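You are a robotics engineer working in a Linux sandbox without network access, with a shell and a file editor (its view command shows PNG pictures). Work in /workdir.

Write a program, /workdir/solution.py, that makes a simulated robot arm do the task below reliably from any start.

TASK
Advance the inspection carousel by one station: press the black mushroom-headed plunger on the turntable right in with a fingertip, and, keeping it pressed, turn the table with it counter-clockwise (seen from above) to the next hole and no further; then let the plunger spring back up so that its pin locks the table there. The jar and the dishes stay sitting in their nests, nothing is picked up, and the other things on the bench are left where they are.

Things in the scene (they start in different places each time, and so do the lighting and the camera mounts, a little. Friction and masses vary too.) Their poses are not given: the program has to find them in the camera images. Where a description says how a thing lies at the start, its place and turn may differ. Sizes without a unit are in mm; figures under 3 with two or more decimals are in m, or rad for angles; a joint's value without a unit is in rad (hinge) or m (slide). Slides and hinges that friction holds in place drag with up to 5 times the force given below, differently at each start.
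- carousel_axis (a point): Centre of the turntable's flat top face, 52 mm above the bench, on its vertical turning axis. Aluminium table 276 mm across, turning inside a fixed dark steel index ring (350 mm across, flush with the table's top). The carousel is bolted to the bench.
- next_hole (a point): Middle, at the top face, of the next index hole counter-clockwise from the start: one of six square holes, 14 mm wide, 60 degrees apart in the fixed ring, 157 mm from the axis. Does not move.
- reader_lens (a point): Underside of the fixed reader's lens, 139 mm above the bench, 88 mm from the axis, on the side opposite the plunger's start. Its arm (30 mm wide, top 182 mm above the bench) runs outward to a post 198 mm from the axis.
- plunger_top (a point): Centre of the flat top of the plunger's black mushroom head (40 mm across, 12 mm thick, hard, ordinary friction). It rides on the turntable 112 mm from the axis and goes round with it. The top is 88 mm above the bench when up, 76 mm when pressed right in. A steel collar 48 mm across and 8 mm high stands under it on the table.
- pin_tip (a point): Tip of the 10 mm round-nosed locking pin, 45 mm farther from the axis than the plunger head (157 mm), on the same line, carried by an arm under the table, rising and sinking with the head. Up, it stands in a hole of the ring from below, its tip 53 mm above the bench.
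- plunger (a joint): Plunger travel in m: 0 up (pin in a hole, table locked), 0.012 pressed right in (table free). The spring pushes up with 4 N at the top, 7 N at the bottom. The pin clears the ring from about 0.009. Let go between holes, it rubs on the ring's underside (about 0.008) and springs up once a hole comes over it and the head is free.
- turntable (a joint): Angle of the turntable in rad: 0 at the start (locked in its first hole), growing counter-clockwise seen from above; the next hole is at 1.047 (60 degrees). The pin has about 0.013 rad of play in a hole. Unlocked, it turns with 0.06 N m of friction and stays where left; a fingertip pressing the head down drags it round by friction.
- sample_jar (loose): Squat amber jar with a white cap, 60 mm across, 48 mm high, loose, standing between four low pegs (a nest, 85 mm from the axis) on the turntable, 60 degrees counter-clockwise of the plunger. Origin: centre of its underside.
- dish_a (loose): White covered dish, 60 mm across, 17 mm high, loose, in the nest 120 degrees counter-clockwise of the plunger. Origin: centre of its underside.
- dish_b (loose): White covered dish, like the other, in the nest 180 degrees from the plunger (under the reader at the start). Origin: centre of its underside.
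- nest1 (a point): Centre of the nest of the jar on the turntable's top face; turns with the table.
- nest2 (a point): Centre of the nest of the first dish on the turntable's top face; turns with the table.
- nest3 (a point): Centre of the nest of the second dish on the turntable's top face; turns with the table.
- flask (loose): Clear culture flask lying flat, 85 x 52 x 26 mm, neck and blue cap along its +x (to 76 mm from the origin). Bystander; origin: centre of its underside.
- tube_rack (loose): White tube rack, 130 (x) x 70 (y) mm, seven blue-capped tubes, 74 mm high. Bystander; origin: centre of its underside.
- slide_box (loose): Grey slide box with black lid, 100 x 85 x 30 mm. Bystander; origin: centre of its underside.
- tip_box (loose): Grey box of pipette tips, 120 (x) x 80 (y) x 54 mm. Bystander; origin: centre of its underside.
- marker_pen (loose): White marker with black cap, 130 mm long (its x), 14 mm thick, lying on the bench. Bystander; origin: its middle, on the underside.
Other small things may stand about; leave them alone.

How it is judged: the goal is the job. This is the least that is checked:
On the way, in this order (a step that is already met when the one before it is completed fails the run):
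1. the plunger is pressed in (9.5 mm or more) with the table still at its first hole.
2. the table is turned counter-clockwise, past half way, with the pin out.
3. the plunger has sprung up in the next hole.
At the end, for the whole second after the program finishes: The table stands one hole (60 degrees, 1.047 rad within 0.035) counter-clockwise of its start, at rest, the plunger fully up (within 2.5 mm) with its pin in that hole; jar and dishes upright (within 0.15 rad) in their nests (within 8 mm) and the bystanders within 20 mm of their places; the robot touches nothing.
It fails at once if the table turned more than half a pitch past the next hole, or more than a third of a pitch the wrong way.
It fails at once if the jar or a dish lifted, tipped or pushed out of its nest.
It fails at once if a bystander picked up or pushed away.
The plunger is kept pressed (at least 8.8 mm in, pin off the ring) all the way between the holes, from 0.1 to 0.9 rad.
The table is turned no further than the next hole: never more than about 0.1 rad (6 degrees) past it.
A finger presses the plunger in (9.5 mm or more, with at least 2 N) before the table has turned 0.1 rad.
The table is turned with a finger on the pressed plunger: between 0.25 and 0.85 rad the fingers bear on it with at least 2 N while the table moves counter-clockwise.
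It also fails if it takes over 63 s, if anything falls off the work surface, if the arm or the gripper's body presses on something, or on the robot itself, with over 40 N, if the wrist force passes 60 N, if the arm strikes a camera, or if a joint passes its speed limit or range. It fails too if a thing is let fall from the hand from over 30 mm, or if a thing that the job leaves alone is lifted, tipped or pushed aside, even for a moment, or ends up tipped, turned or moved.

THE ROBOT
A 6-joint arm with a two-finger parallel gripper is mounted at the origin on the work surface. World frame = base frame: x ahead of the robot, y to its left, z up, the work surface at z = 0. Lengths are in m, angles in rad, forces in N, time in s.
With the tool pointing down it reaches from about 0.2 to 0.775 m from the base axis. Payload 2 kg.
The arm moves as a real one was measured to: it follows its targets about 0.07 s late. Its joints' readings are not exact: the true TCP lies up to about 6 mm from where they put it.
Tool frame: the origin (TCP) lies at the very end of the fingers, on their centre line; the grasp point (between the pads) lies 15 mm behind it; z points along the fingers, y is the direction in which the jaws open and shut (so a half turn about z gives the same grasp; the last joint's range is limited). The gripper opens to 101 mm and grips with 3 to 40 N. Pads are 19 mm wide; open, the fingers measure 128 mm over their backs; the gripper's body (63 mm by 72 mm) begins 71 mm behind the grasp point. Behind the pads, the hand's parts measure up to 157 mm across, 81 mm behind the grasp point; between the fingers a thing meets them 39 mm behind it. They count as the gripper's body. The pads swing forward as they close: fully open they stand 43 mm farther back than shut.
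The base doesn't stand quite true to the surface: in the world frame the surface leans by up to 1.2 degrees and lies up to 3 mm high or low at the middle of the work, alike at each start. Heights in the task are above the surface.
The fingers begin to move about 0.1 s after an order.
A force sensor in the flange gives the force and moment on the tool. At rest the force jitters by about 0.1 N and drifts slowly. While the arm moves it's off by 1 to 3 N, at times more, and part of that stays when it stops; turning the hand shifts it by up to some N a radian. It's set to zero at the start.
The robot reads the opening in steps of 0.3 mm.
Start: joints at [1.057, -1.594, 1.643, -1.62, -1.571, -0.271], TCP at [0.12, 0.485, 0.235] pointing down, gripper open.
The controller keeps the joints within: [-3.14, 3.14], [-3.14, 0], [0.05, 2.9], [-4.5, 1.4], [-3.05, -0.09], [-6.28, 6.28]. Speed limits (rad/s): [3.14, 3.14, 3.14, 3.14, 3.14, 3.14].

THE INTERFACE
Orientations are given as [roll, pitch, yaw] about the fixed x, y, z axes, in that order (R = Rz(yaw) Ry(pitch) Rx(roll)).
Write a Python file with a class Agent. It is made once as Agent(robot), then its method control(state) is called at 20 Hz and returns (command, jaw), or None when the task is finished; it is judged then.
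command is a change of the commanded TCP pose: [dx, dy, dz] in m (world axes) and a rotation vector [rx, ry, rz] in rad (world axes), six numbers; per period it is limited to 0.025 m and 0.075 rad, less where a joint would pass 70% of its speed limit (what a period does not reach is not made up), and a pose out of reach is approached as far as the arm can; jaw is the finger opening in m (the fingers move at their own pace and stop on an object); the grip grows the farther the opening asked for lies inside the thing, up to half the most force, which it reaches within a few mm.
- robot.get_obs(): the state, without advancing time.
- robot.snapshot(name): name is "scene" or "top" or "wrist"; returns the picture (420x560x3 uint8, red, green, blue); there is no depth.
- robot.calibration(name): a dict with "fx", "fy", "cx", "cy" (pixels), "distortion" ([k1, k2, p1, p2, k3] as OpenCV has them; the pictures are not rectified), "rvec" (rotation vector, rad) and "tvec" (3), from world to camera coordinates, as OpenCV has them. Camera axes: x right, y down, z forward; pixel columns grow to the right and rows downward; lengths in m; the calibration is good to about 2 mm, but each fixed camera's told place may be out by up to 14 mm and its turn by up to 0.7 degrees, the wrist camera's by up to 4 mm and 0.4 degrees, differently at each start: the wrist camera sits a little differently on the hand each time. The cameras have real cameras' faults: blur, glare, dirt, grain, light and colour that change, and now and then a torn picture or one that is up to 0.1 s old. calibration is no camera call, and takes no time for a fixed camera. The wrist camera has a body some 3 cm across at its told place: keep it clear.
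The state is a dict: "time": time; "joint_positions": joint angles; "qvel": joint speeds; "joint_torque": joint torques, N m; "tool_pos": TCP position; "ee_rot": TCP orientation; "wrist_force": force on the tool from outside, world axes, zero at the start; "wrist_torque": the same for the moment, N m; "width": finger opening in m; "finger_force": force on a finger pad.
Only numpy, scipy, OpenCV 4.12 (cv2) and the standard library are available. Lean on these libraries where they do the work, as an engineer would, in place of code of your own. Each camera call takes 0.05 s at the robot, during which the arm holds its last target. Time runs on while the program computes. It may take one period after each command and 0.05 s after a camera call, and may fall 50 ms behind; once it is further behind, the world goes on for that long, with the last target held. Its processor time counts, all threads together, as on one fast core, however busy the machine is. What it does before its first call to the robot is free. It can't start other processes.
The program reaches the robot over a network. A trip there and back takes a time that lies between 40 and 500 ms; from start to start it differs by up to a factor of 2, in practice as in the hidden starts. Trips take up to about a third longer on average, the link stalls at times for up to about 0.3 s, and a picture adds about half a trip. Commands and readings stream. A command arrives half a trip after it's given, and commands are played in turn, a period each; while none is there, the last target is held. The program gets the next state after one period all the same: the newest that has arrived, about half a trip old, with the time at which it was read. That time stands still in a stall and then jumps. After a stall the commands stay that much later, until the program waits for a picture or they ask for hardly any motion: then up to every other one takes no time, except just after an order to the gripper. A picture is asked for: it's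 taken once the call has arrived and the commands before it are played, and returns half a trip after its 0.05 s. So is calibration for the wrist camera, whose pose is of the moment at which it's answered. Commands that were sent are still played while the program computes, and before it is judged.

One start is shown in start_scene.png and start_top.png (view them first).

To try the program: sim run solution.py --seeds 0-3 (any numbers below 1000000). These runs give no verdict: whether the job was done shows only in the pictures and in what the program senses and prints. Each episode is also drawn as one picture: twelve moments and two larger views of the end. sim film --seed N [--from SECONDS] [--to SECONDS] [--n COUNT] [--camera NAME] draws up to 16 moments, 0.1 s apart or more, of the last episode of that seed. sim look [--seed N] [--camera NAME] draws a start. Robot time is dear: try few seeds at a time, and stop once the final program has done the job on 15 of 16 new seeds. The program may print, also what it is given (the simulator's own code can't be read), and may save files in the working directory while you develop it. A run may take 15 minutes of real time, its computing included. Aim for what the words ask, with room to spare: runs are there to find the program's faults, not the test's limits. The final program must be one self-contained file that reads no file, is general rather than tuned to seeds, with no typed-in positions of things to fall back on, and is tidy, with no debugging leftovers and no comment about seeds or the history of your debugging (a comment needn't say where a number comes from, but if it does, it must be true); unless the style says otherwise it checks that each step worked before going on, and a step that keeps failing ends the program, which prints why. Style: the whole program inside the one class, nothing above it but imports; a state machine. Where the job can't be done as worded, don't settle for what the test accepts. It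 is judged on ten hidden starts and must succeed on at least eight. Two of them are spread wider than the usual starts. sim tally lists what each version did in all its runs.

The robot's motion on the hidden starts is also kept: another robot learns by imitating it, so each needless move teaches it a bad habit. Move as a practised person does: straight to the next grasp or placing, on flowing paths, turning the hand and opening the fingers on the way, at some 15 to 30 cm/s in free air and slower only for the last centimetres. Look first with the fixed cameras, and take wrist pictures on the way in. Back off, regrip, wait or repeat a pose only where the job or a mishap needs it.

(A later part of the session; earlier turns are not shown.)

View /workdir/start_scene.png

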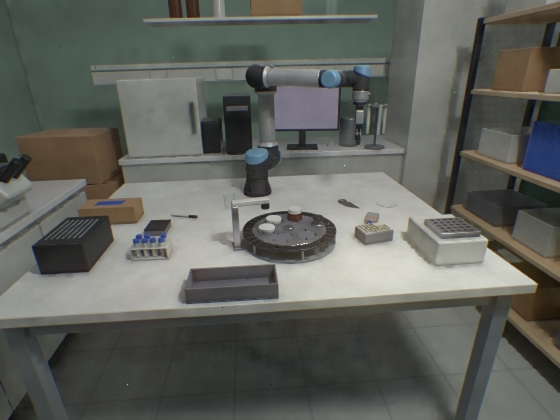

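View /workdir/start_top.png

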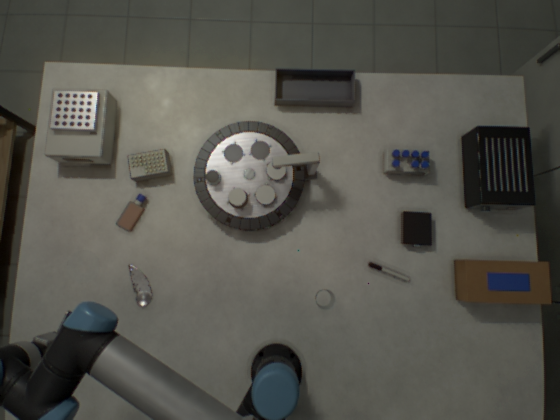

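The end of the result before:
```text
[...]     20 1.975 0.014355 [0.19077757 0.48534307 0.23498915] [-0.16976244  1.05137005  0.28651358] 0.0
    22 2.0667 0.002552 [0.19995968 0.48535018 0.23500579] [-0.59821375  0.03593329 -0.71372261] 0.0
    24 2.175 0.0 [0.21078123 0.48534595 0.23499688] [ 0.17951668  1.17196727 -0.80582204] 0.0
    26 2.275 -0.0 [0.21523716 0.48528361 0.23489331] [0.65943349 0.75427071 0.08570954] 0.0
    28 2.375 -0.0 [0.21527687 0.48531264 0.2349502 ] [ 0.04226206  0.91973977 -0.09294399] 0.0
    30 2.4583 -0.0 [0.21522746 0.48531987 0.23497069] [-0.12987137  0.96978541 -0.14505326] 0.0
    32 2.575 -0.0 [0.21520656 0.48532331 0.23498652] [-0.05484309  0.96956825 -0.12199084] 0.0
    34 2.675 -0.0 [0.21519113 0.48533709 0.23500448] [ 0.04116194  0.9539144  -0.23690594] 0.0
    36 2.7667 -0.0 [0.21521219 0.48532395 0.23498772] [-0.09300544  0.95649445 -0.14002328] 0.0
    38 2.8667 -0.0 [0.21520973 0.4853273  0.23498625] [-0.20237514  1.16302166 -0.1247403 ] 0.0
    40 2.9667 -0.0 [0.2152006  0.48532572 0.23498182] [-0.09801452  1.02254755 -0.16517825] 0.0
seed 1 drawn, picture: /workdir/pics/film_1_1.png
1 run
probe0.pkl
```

```bash
cd /workdir; python3 -c "
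import cv2,numpy as np,pickle
from scipy.spatial.transform import Rotation as Ro
D=pickle.load(open('d/probe0.pkl','rb'))
k=D['wrist'][1];o=D['obs']
R=cv2.Rodrigues(k['rvec'])[0];C=-R.T@k['tvec']
T=Ro.from_euler('xyz',o['ee_rot']).as_matrix()
print(T,T.T@(C-o['tool_pos']),T.T@R.T)
for c in ('top','scene'):
  k=D[c][1];R=cv2.Rodrigues(k['rvec'])[0];print(-R.T@k['tvec'])
a=cv2.resize(D['top'][0][100:260,160:320],(840,840),interpolation=cv2.INTER_CUBIC)
b=cv2.resize(D['closed'][0],None,fx=2,fy=2)
cv2.imwrite('m.png',np.hstack([a,b])[...,::-1])
"
```

View /workdir/m.png

View /workdir/pics/film_1_1.png

```text
[[ 2.40402341e-01  9.70673330e-01  1.68067349e-05]
 [ 9.70673330e-01 -2.40402341e-01  2.22897371e-05]
 [ 2.56764317e-05  1.09553444e-05 -1.00000000e+00]] [ 0.09672582  0.00313148 -0.17295635] [[-6.11538260e-04 -9.04854555e-01 -4.25720401e-01]
 [ 9.99999674e-01 -7.78110030e-04  2.17368830e-04]
 [-5.27944490e-04 -4.25720129e-01  9.04854736e-01]]
[0.25191278 0.02477024 1.34318945]
[ 1.72959142 -0.06417218  0.57684927]
```

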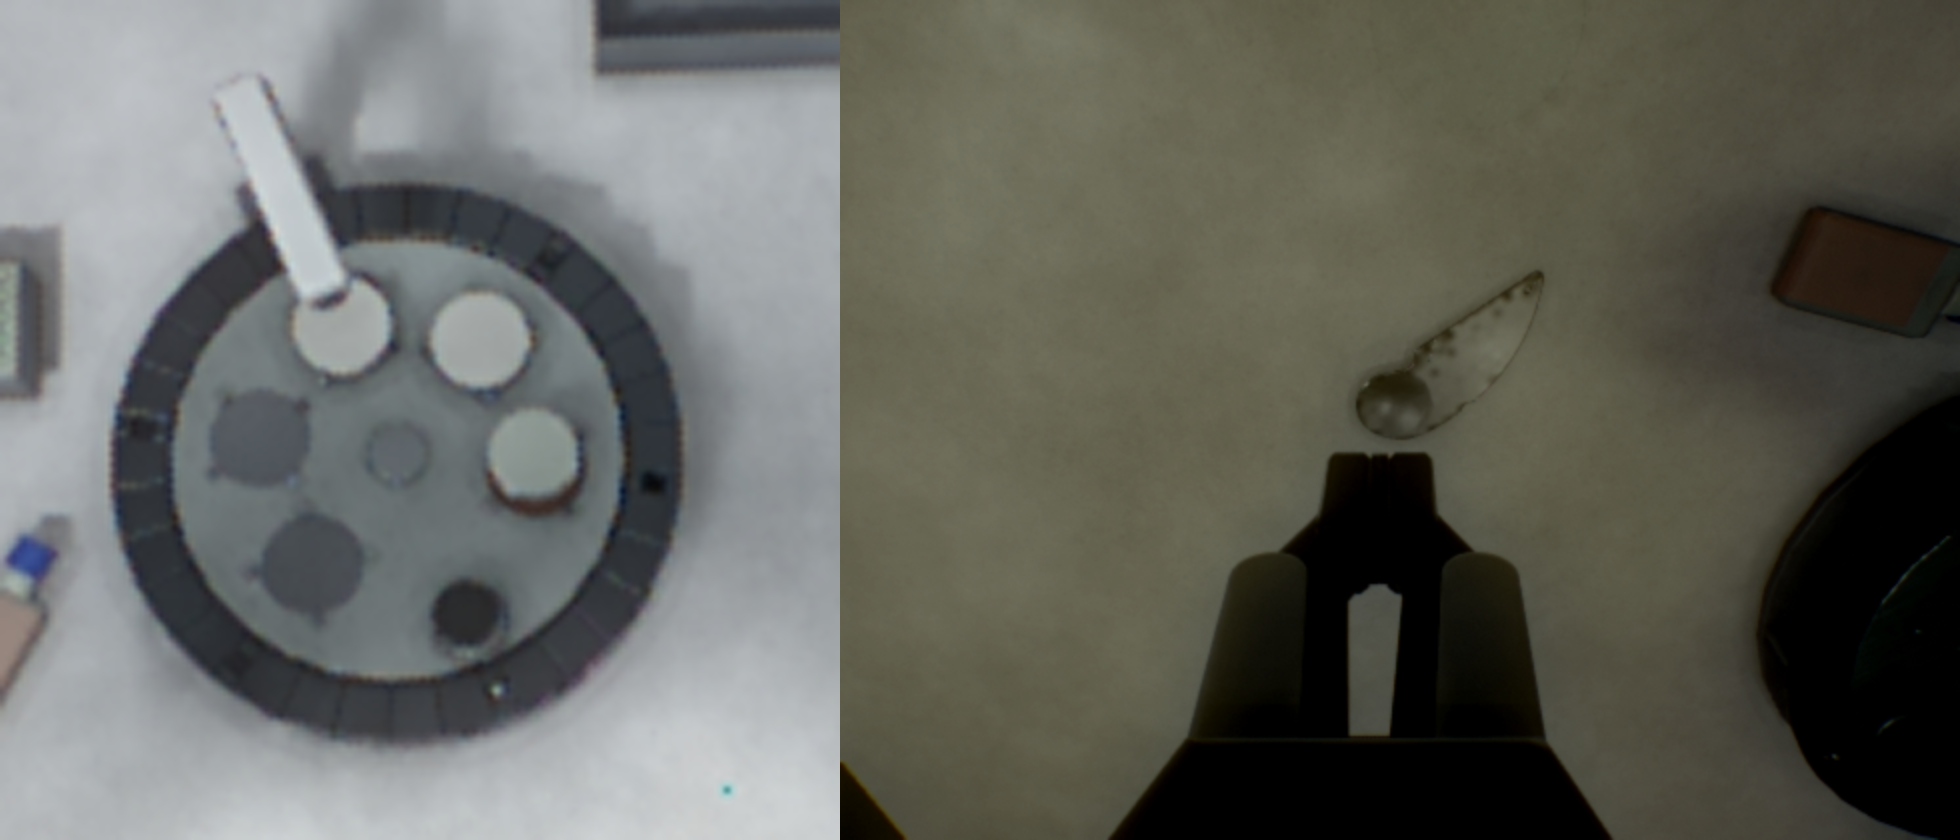

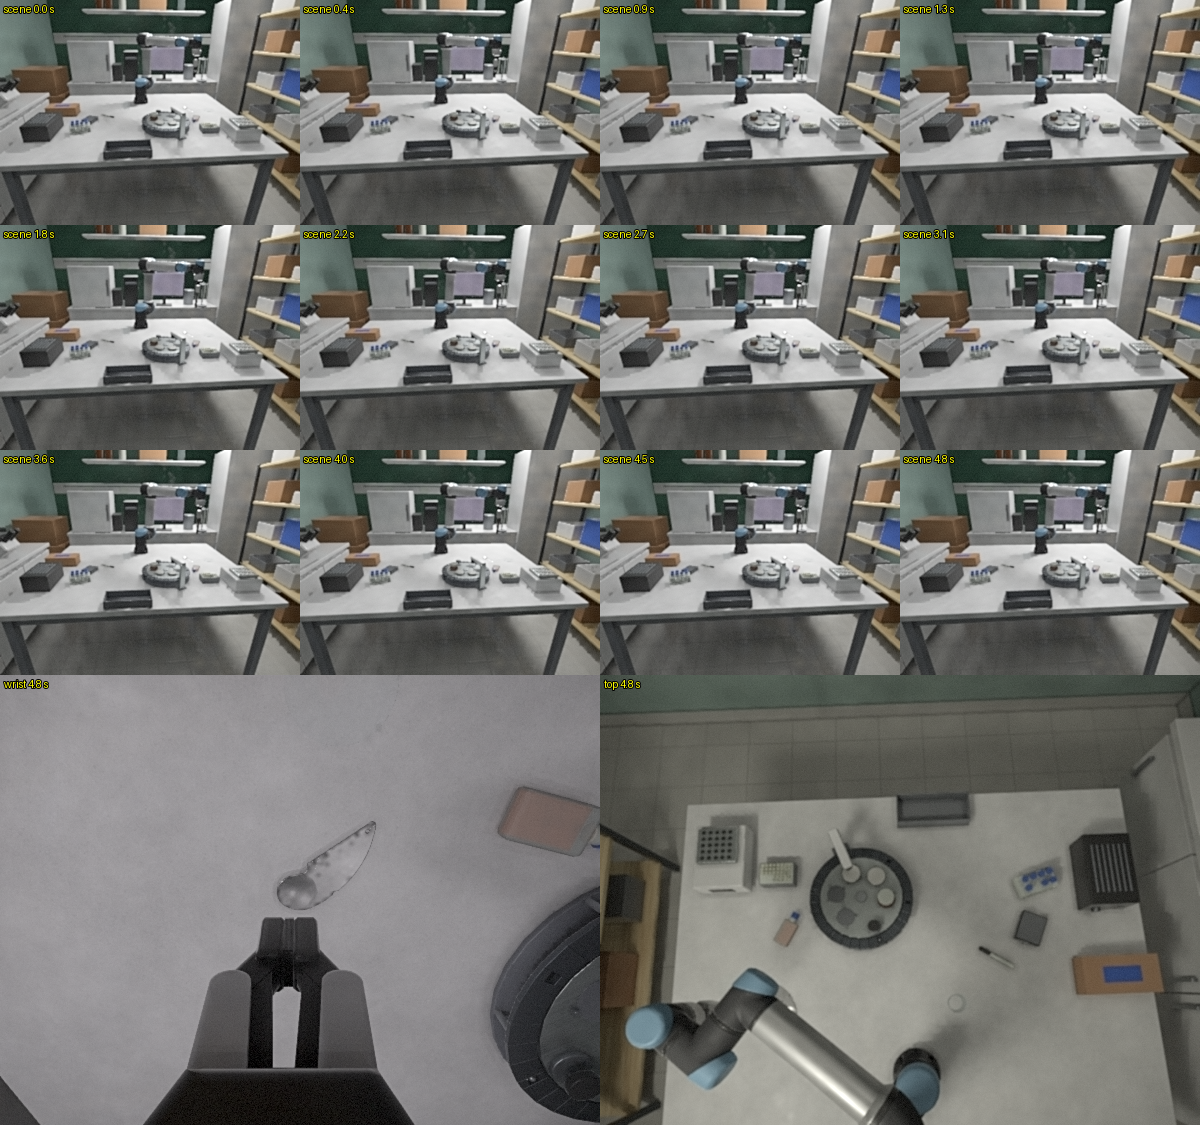

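```bash
cd /workdir; for s in 0 9 10 11 12 13 14 15 16 17 18 19 20 21 22 23; do sim look --seed $s --camera top >/dev/null; done; ls pics
cat > t_top.py <<'E'
import numpy as np, cv2, pickle, time
K=pickle.load(open('d/probe0.pkl','rb'))['top'][1]
def project(k,P):
    M=np.array([[k['fx'],0,k['cx']],[0,k['fy'],k['cy']],[0,0,1]])
    return cv2.projectPoints(P.reshape(-1,3),k['rvec'],k['tvec'],M,k['distortion'])[0].reshape(P.shape[:-1]+(2,))
def sample(g,uv):
    return cv2.remap(g,uv.astype(np.float32),None,cv2.INTER_LINEAR,borderMode=cv2.BORDER_REPLICATE)
out=[]
for i in list(range(1,9))+list(range(11,27)):
    im=cv2.imread(f'pics/look_{i}.png'); t=time.time()
    g=np.log(cv2.GaussianBlur(cv2.cvtColor(im,cv2.COLOR_BGR2GRAY).astype(np.float32),(0,0),.8)+8)
    s=.005
    X,Y=np.meshgrid(np.arange(0,1.05,s),np.arange(-.65,.65,s),indexing='ij')
    plan=sample(g,project(K,np.dstack([X,Y,0*X+.052])))
    n=40; r=np.hypot(*np.mgrid[-n:n+1,-n:n+1])*s
    T=np.where((r>.14)&(r<.174),-1,0.5).astype(np.float32); 
    m=((r>.115)&(r<.198)).astype(np.float32)
    sc=np.nan_to_num(cv2.matchTemplate(plan,T,cv2.TM_CCOEFF_NORMED,mask=m))
    a,b=np.unravel_index(sc.argmax(),sc.shape); c=np.array([X[a+n,b+n],Y[a+n,b+n]])
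    s2=sc.copy(); s2[max(a-12,0):a+12,max(b-12,0):b+12]=0
    ang=np.radians(np.arange(0,360,1.))
    def patch(rad,da,h,rr):
        o=np.array([[0,0]]+[[rr*np.cos(q),rr*np.sin(q)] for q in np.arange(8)*np.pi/4])
        p=c+rad*np.c_[np.cos(ang+da),np.sin(ang+da)]
        P=p[:,None]+o; P=np.dstack([P,np.full(P.shape[:2],h)])
        return sample(g,project(K,P)).mean(1)
    S=-patch(.112,0,.088,.013)+(patch(.085,np.pi/3,.1,.02)+patch(.085,2*np.pi/3,.069,.02)+patch(.156,np.pi,.182,.008))/3
    j=S.argmax(); d=np.abs((np.arange(360)-j+180)%360-180)
    print(i,c.round(3),round(sc.max(),2),round(s2.max(),2),j,S[j].round(2),S[d>25].max().round(2),round(time.time()-t,3))
    u=project(K,np.array([[*c,.052],[*(c+.112*np.array([np.cos(ang[j]),np.sin(ang[j])])),.088]]))
    x,y=u[0].astype(int); cr=cv2.resize(im[y-75:y+75,x-75:x+75],None,fx=2,fy=2,interpolation=cv2.INTER_CUBIC)
    for p in u: cv2.circle(cr,tuple(((p-[x-75,y-75])*2+.5).astype(int)),3,(0,0,255),-1)
    out.append(cr)
cv2.imwrite('m.png',np.vstack([np.hstack(out[k:k+6]) for k in range(0,24,6)]))
E
python3 t_top.py
```

View /workdir/m.png

```text
film_1_1.png
look_1.png
look_10.png
look_11.png
look_12.png
look_13.png
look_14.png
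look_15.png
look_16.png
look_17.png
look_18.png
look_19.png
look_2.png
look_20.png
look_21.png
look_22.png
look_23.png
look_24.png
look_25.png
look_26.png
look_3.png
look_4.png
look_5.png
look_6.png
look_7.png
look_8.png
look_9.png
1 [0.555 0.18 ] 0.79 0.13 203 1.21 0.53 0.027
2 [ 0.595 -0.055] 0.81 0.16 95 1.21 0.39 0.023
3 [ 0.57 -0.14] 0.79 0.18 137 1.13 0.3 0.023
4 [ 0.56 -0.03] 0.75 0.16 68 1.21 0.28 0.023
5 [0.58  0.095] 0.8 0.16 113 0.99 0.31 0.022
6 [ 0.53 -0.13] 0.81 0.16 127 1.23 0.33 0.022
7 [0.61  0.135] 0.58 0.2 92 0.91 0.67 0.023
8 [0.56 0.2 ] 0.79 0.15 184 1.08 0.22 0.023
11 [ 0.59  -0.065] 0.72 0.17 74 1.13 0.16 0.024
12 [ 0.575 -0.015] 0.84 0.17 193 0.94 0.17 0.025
13 [ 0.615 -0.055] 0.79 0.17 88 1.11 0.29 0.024
14 [0.53 0.05] 0.8 0.15 64 0.67 0.25 0.024
15 [0.605 0.145] 0.76 0.18 115 1.12 0.28 0.022
16 [0.595 0.055] 0.78 0.17 108 0.93 0.28 0.022
17 [0.645 0.11 ] 0.65 0.19 220 0.76 0.38 0.023
18 [0.59 0.03] 0.71 0.21 99 1.07 0.45 0.026
19 [0.59  0.015] 0.77 0.19 133 1.15 0.32 0.026
20 [ 0.555 -0.04 ] 0.83 0.17 150 1.15 0.35 0.023
21 [0.59  0.025] 0.82 0.17 97 1.16 0.38 0.025
22 [0.545 0.135] 0.77 0.19 89 1.12 0.33 0.025
23 [0.59 0.07] 0.78 0.16 138 1.3 0.46 0.024
24 [0.525 0.135] 0.57 0.2 99 0.91 0.7 0.024
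25 [ 0.57 -0.07] 0.64 0.18 154 1.16 0.66 0.025
26 [0.565 0.165] 0.65 0.21 97 0.94 0.35 0.023
```

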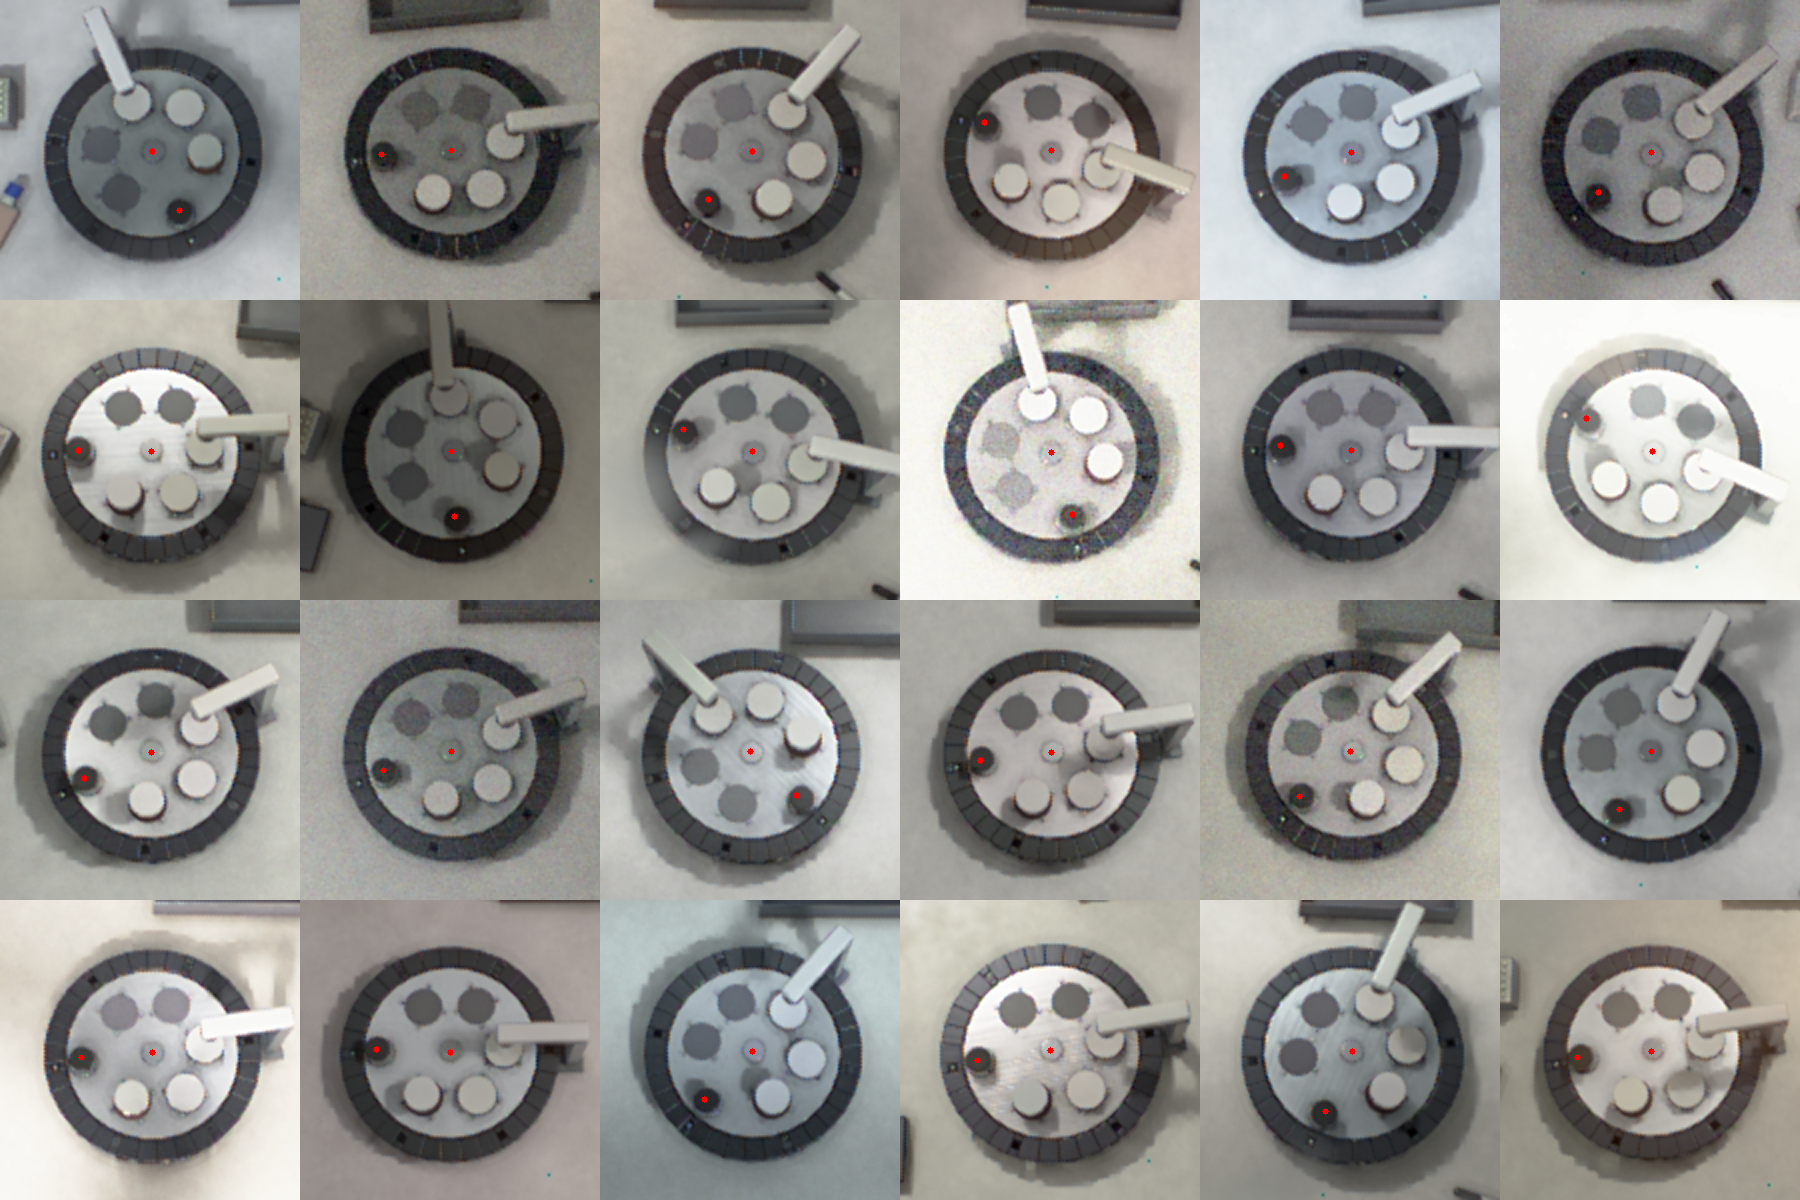

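```bash
cd /workdir; cat > probe2.py <<'E'
import numpy as np, cv2, pickle, time, os
from scipy.spatial.transform import Rotation as Ro
def project(k,P):
    M=np.array([[k['fx'],0,k['cx']],[0,k['fy'],k['cy']],[0,0,1]])
    return cv2.projectPoints(P.reshape(-1,3),k['rvec'],k['tvec'],M,k['distortion'])[0].reshape(P.shape[:-1]+(2,))
def sample(g,uv):
    return cv2.remap(g,uv.astype(np.float32),None,cv2.INTER_LINEAR,borderMode=cv2.BORDER_REPLICATE)
def top(im,K):
    g=np.log(cv2.GaussianBlur(cv2.cvtColor(im,cv2.COLOR_RGB2GRAY).astype(np.float32),(0,0),.8)+8)
    s=.005
    X,Y=np.meshgrid(np.arange(0,1.05,s),np.arange(-.65,.65,s),indexing='ij')
    plan=sample(g,project(K,np.dstack([X,Y,0*X+.052])))
    n=40; r=np.hypot(*np.mgrid[-n:n+1,-n:n+1])*s
    T=np.where((r>.14)&(r<.174),-1,0.5).astype(np.float32); 
    m=((r>.115)&(r<.198)).astype(np.float32)
    sc=np.nan_to_num(cv2.matchTemplate(plan,T,cv2.TM_CCOEFF_NORMED,mask=m))
    a,b=np.unravel_index(sc.argmax(),sc.shape); c=np.array([X[a+n,b+n],Y[a+n,b+n]])
    ang=np.radians(np.arange(0,360,1.))
    def patch(rad,da,h,rr):
        o=np.array([[0,0]]+[[rr*np.cos(q),rr*np.sin(q)] for q in np.arange(8)*np.pi/4])
        p=c+rad*np.c_[np.cos(ang+da),np.sin(ang+da)]
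        P=p[:,None]+o; P=np.dstack([P,np.full(P.shape[:2],h)])
        return sample(g,project(K,P)).mean(1)
    S=-patch(.112,0,.088,.013)+(patch(.085,np.pi/3,.1,.02)+patch(.085,2*np.pi/3,.069,.02)+patch(.156,np.pi,.182,.008))/3
    return c,ang[S.argmax()]
class Agent:
    def __init__(s, robot):
        s.r=robot; s.D={'shots':[]}; s.g=s.run()
    def go(s,p,yaw,T):
        p0,y0=s.p.copy(),s.yaw; n=int(T*20)
        for i in range(1,n+1):
            u=(1-np.cos(np.pi*i/n))/2; q=p0+(p-p0)*u; y=y0+(yaw-y0)*u
            d=[*(q-s.p),0,0,y-s.yaw]; s.p,s.yaw=q,y
            yield d,0.
        for i in range(3): yield [0]*6,0.
    def run(s):
        s.p=s.st['tool_pos'].copy(); s.yaw=s.st['ee_rot'][2]
        im,K=s.r.snapshot('top'),s.r.calibration('top'); c,a=top(im,K); s.D['top']=(im,K,c,a); print(c,np.degrees(a))
        h=c+.112*np.array([np.cos(a),np.sin(a)]); inw=a-np.pi
        yaw=inw+np.clip(.3-inw,-1.2,1.2)
        for z,T in((.2,3),(.15,.7),(.115,.7)):
            yield from s.go(np.array([*h,z]),yaw,T)
            s.D['shots'].append((s.r.snapshot('wrist'),s.r.calibration('wrist'),s.r.get_obs()))
        pickle.dump(s.D,open('d/hover%d.pkl'%(int(a*1000)),'wb'))
    def control(s, st):
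        s.st=st
        return next(s.g,None)
E
sim run probe2.py --seeds 1-4; cat > v.py <<'E'
import cv2,numpy as np,pickle,glob
rows=[np.hstack([s[0] for s in pickle.load(open(f,'rb'))['shots']]) for f in sorted(glob.glob('d/hover*'))]
cv2.imwrite('m.png',np.vstack(rows)[...,::-1])
E
python3 v.py; ls d
```

View /workdir/m.png

```text
seed 1: ran (7.97 s, 0.05 s of it while the program computed)
  peaks (forces smoothed over 0.04 s; joint_speed as a share of its limit): {'wrist_N': 0.54, 'joint_speed': 0.19}
  printed:
    [0.555 0.18 ] 203.0
seed 2: ran (7.97 s, 0.05 s of it while the program computed)
  peaks (forces smoothed over 0.04 s; joint_speed as a share of its limit): {'wrist_N': 0.69, 'joint_speed': 0.24}
  printed:
    [ 0.61 -0.08] 92.0
seed 3: ran (9.08 s, 0.05 s of it while the program computed)
  peaks (forces smoothed over 0.04 s; joint_speed as a share of its limit): {'wrist_N': 0.54, 'joint_speed': 0.31}
  printed:
    [ 0.57 -0.14] 142.0
seed 4: ran (8.71 s)
  peaks (forces smoothed over 0.04 s; joint_speed as a share of its limit): {'wrist_N': 2.31, 'joint_speed': 0.22}
  printed:
    [ 0.57 -0.03] 74.0
seed 1 drawn, picture: /workdir/pics/film_5_1.png
seed 2 drawn, picture: /workdir/pics/film_5_2.png
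seed 3 drawn, picture: /workdir/pics/film_5_3.png
seed 4 drawn, picture: /workdir/pics/film_5_4.png
4 run
hover1291.pkl
hover1605.pkl
hover2478.pkl
hover3543.pkl
probe0.pkl
```

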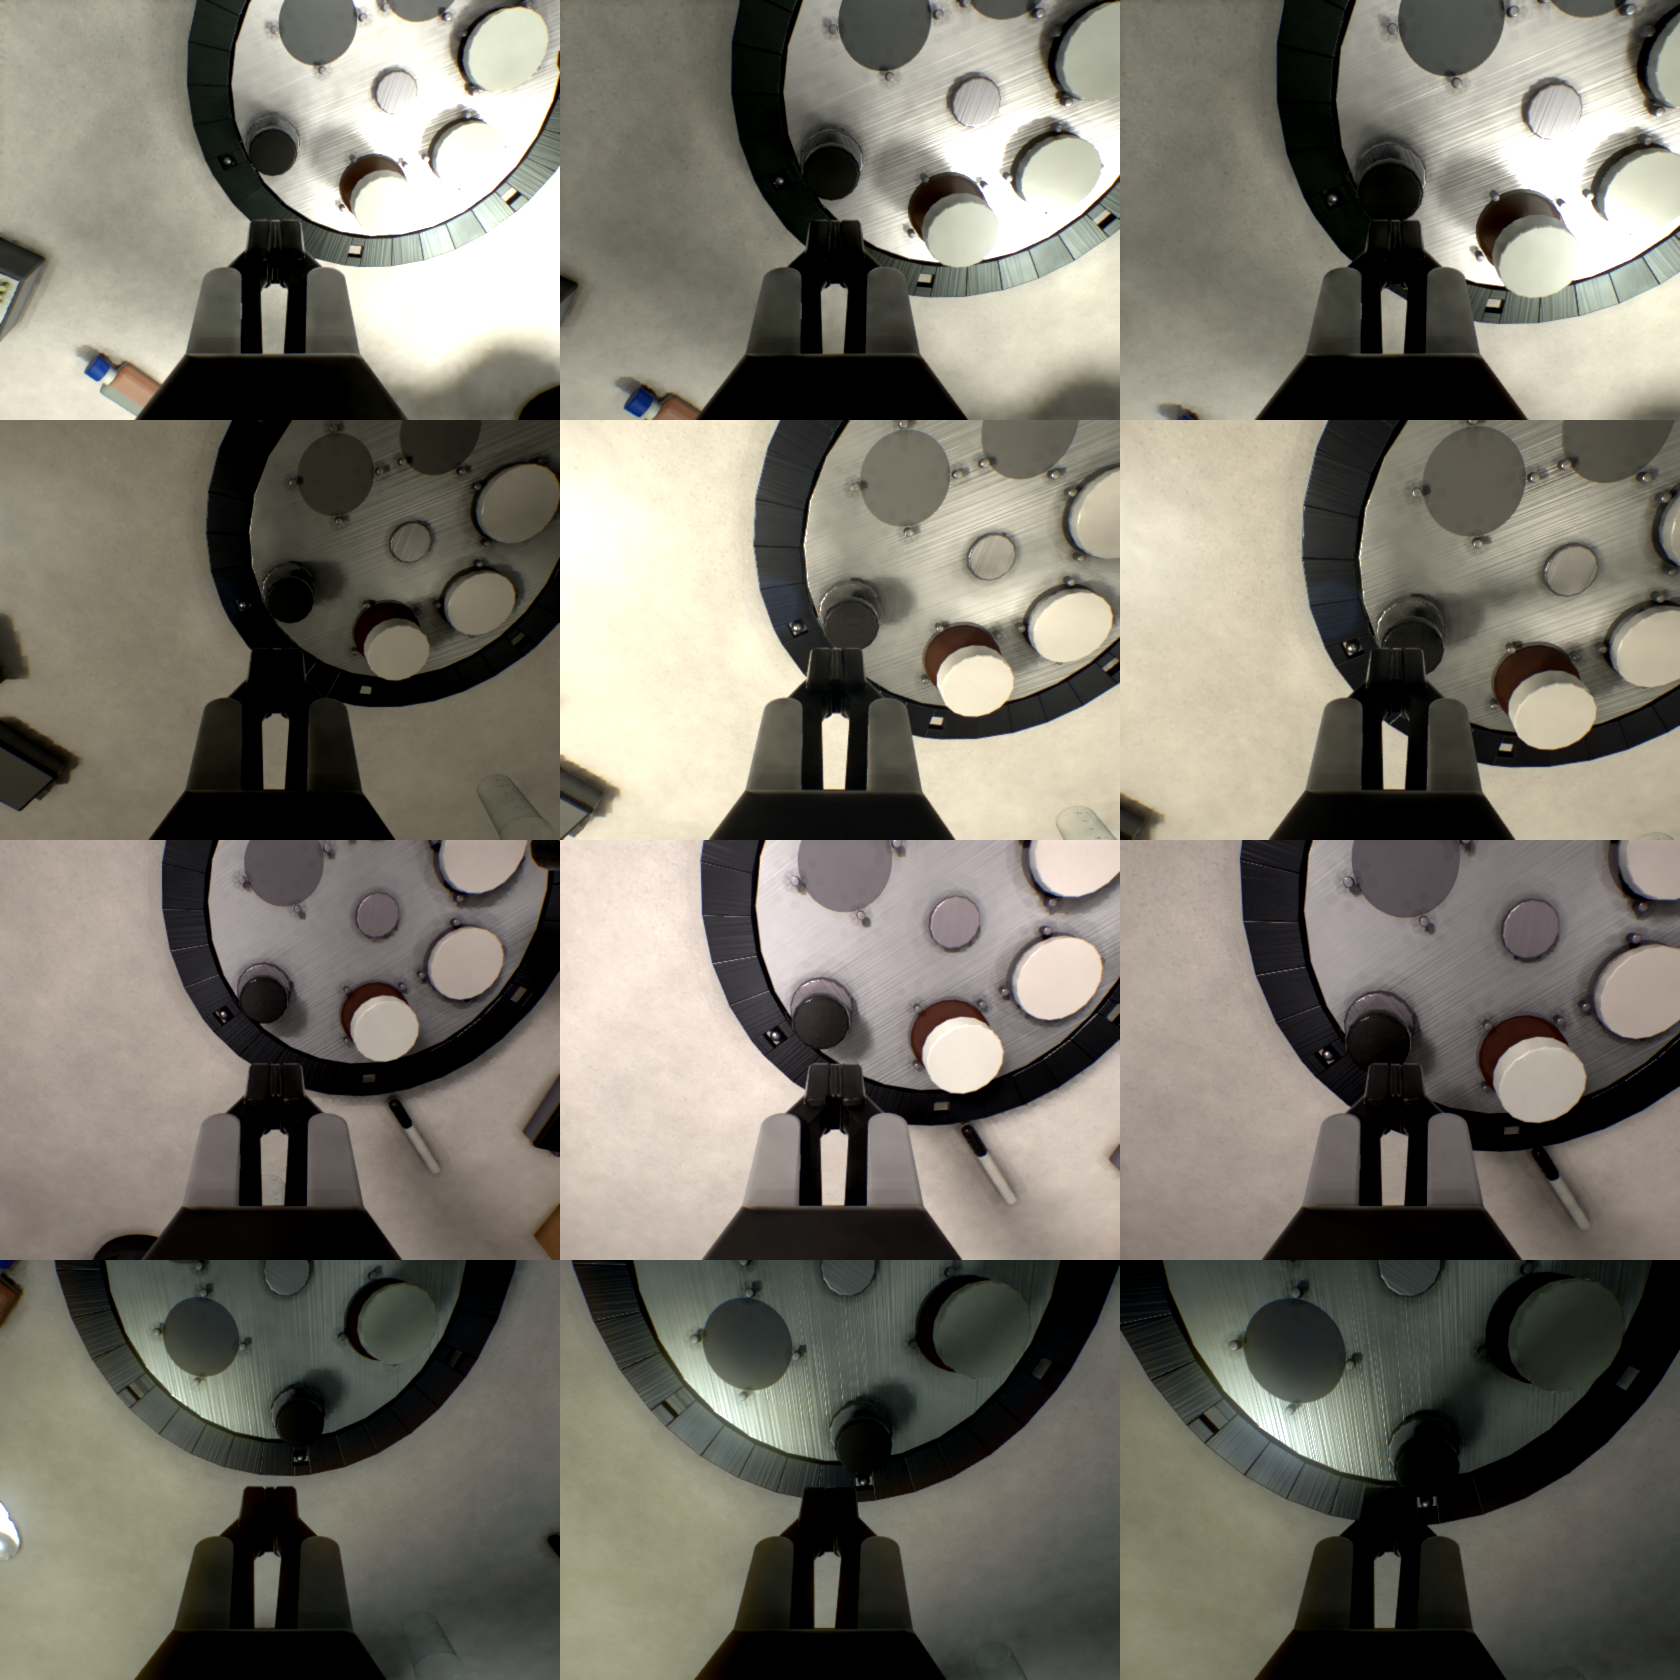

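```bash
cd /workdir; cat > v2.py <<'E'
import cv2,numpy as np,pickle,glob
from scipy.spatial.transform import Rotation as Ro
from probe2 import project,sample
np.set_printoptions(precision=4,suppress=True)
out=[];tips=[]
for f in sorted(glob.glob('d/hover*')):
    D=pickle.load(open(f,'rb')); _,_,c,a=D['top']
    for im,k,o in D['shots']:
        R=cv2.Rodrigues(k['rvec'])[0];C=-R.T@k['tvec']
        T=Ro.from_euler('xyz',o['ee_rot']).as_matrix()
        print(T.T@(C-o['tool_pos']),Ro.from_matrix(T.T@R.T).as_euler('xyz',degrees=True),k['fx'],k['cx'],project(k,o['tool_pos'][None])[0])
    im,k,o=D['shots'][0]
    u,v=np.meshgrid(np.arange(-.2,.2,.0005),np.arange(.2,-.2,-.0005))
    P=np.dstack([c[0]+u*np.cos(a)-v*np.sin(a),c[1]+u*np.sin(a)+v*np.cos(a),0*u+.052])
    out.append(sample(im,project(k,P)))
    tips.append(cv2.resize(((im[200:400,170:380]/255)**.5*255).astype(np.uint8),None,fx=2,fy=2,interpolation=cv2.INTER_CUBIC))
cv2.imwrite('m.png',np.vstack([np.hstack(out[:2]),np.hstack(out[2:])])[...,::-1])
cv2.imwrite('m2.png',np.hstack(tips)[...,::-1])
E
python3 v2.py
```

View /workdir/m.png

View /workdir/m2.png

```text
[ 0.0967  0.0031 -0.173 ] [-25.1943   0.0295  90.0342] 379.24833333333333 279.5 [273.4345 236.1916]
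[ 0.0967  0.0031 -0.173 ] [-25.1949   0.0299  90.0335] 379.24833333333333 279.5 [273.4524 236.2118]
[ 0.0967  0.0031 -0.173 ] [-25.1951   0.0308  90.0342] 379.24833333333333 279.5 [273.4305 236.2129]
[ 0.0967  0.0031 -0.173 ] [-25.1951   0.0307  90.0349] 379.24833333333333 279.5 [273.4172 236.2207]
[ 0.0967  0.0031 -0.173 ] [-25.1965   0.0303  90.0342] 379.24833333333333 279.5 [273.425  236.2245]
[ 0.0967  0.0031 -0.173 ] [-25.1944   0.0306  90.0342] 379.24833333333333 279.5 [273.4196 236.2265]
[ 0.0967  0.0031 -0.173 ] [-25.1953   0.0301  90.0337] 379.24833333333333 279.5 [273.4204 236.2177]
[ 0.0967  0.0031 -0.173 ] [-25.1944   0.0291  90.033 ] 379.24833333333333 279.5 [273.4513 236.219 ]
[ 0.0967  0.0031 -0.173 ] [-25.1948   0.0306  90.033 ] 379.24833333333333 279.5 [273.4326 236.2142]
[ 0.0967  0.0031 -0.173 ] [-25.1958   0.0311  90.0337] 379.24833333333333 279.5 [273.4287 236.2147]
[ 0.0967  0.0031 -0.173 ] [-25.1961   0.0296  90.0336] 379.24833333333333 279.5 [273.435  236.2151]
[ 0.0967  0.0031 -0.173 ] [-25.1956   0.0304  90.0343] 379.24833333333333 279.5 [273.4274 236.2099]
```

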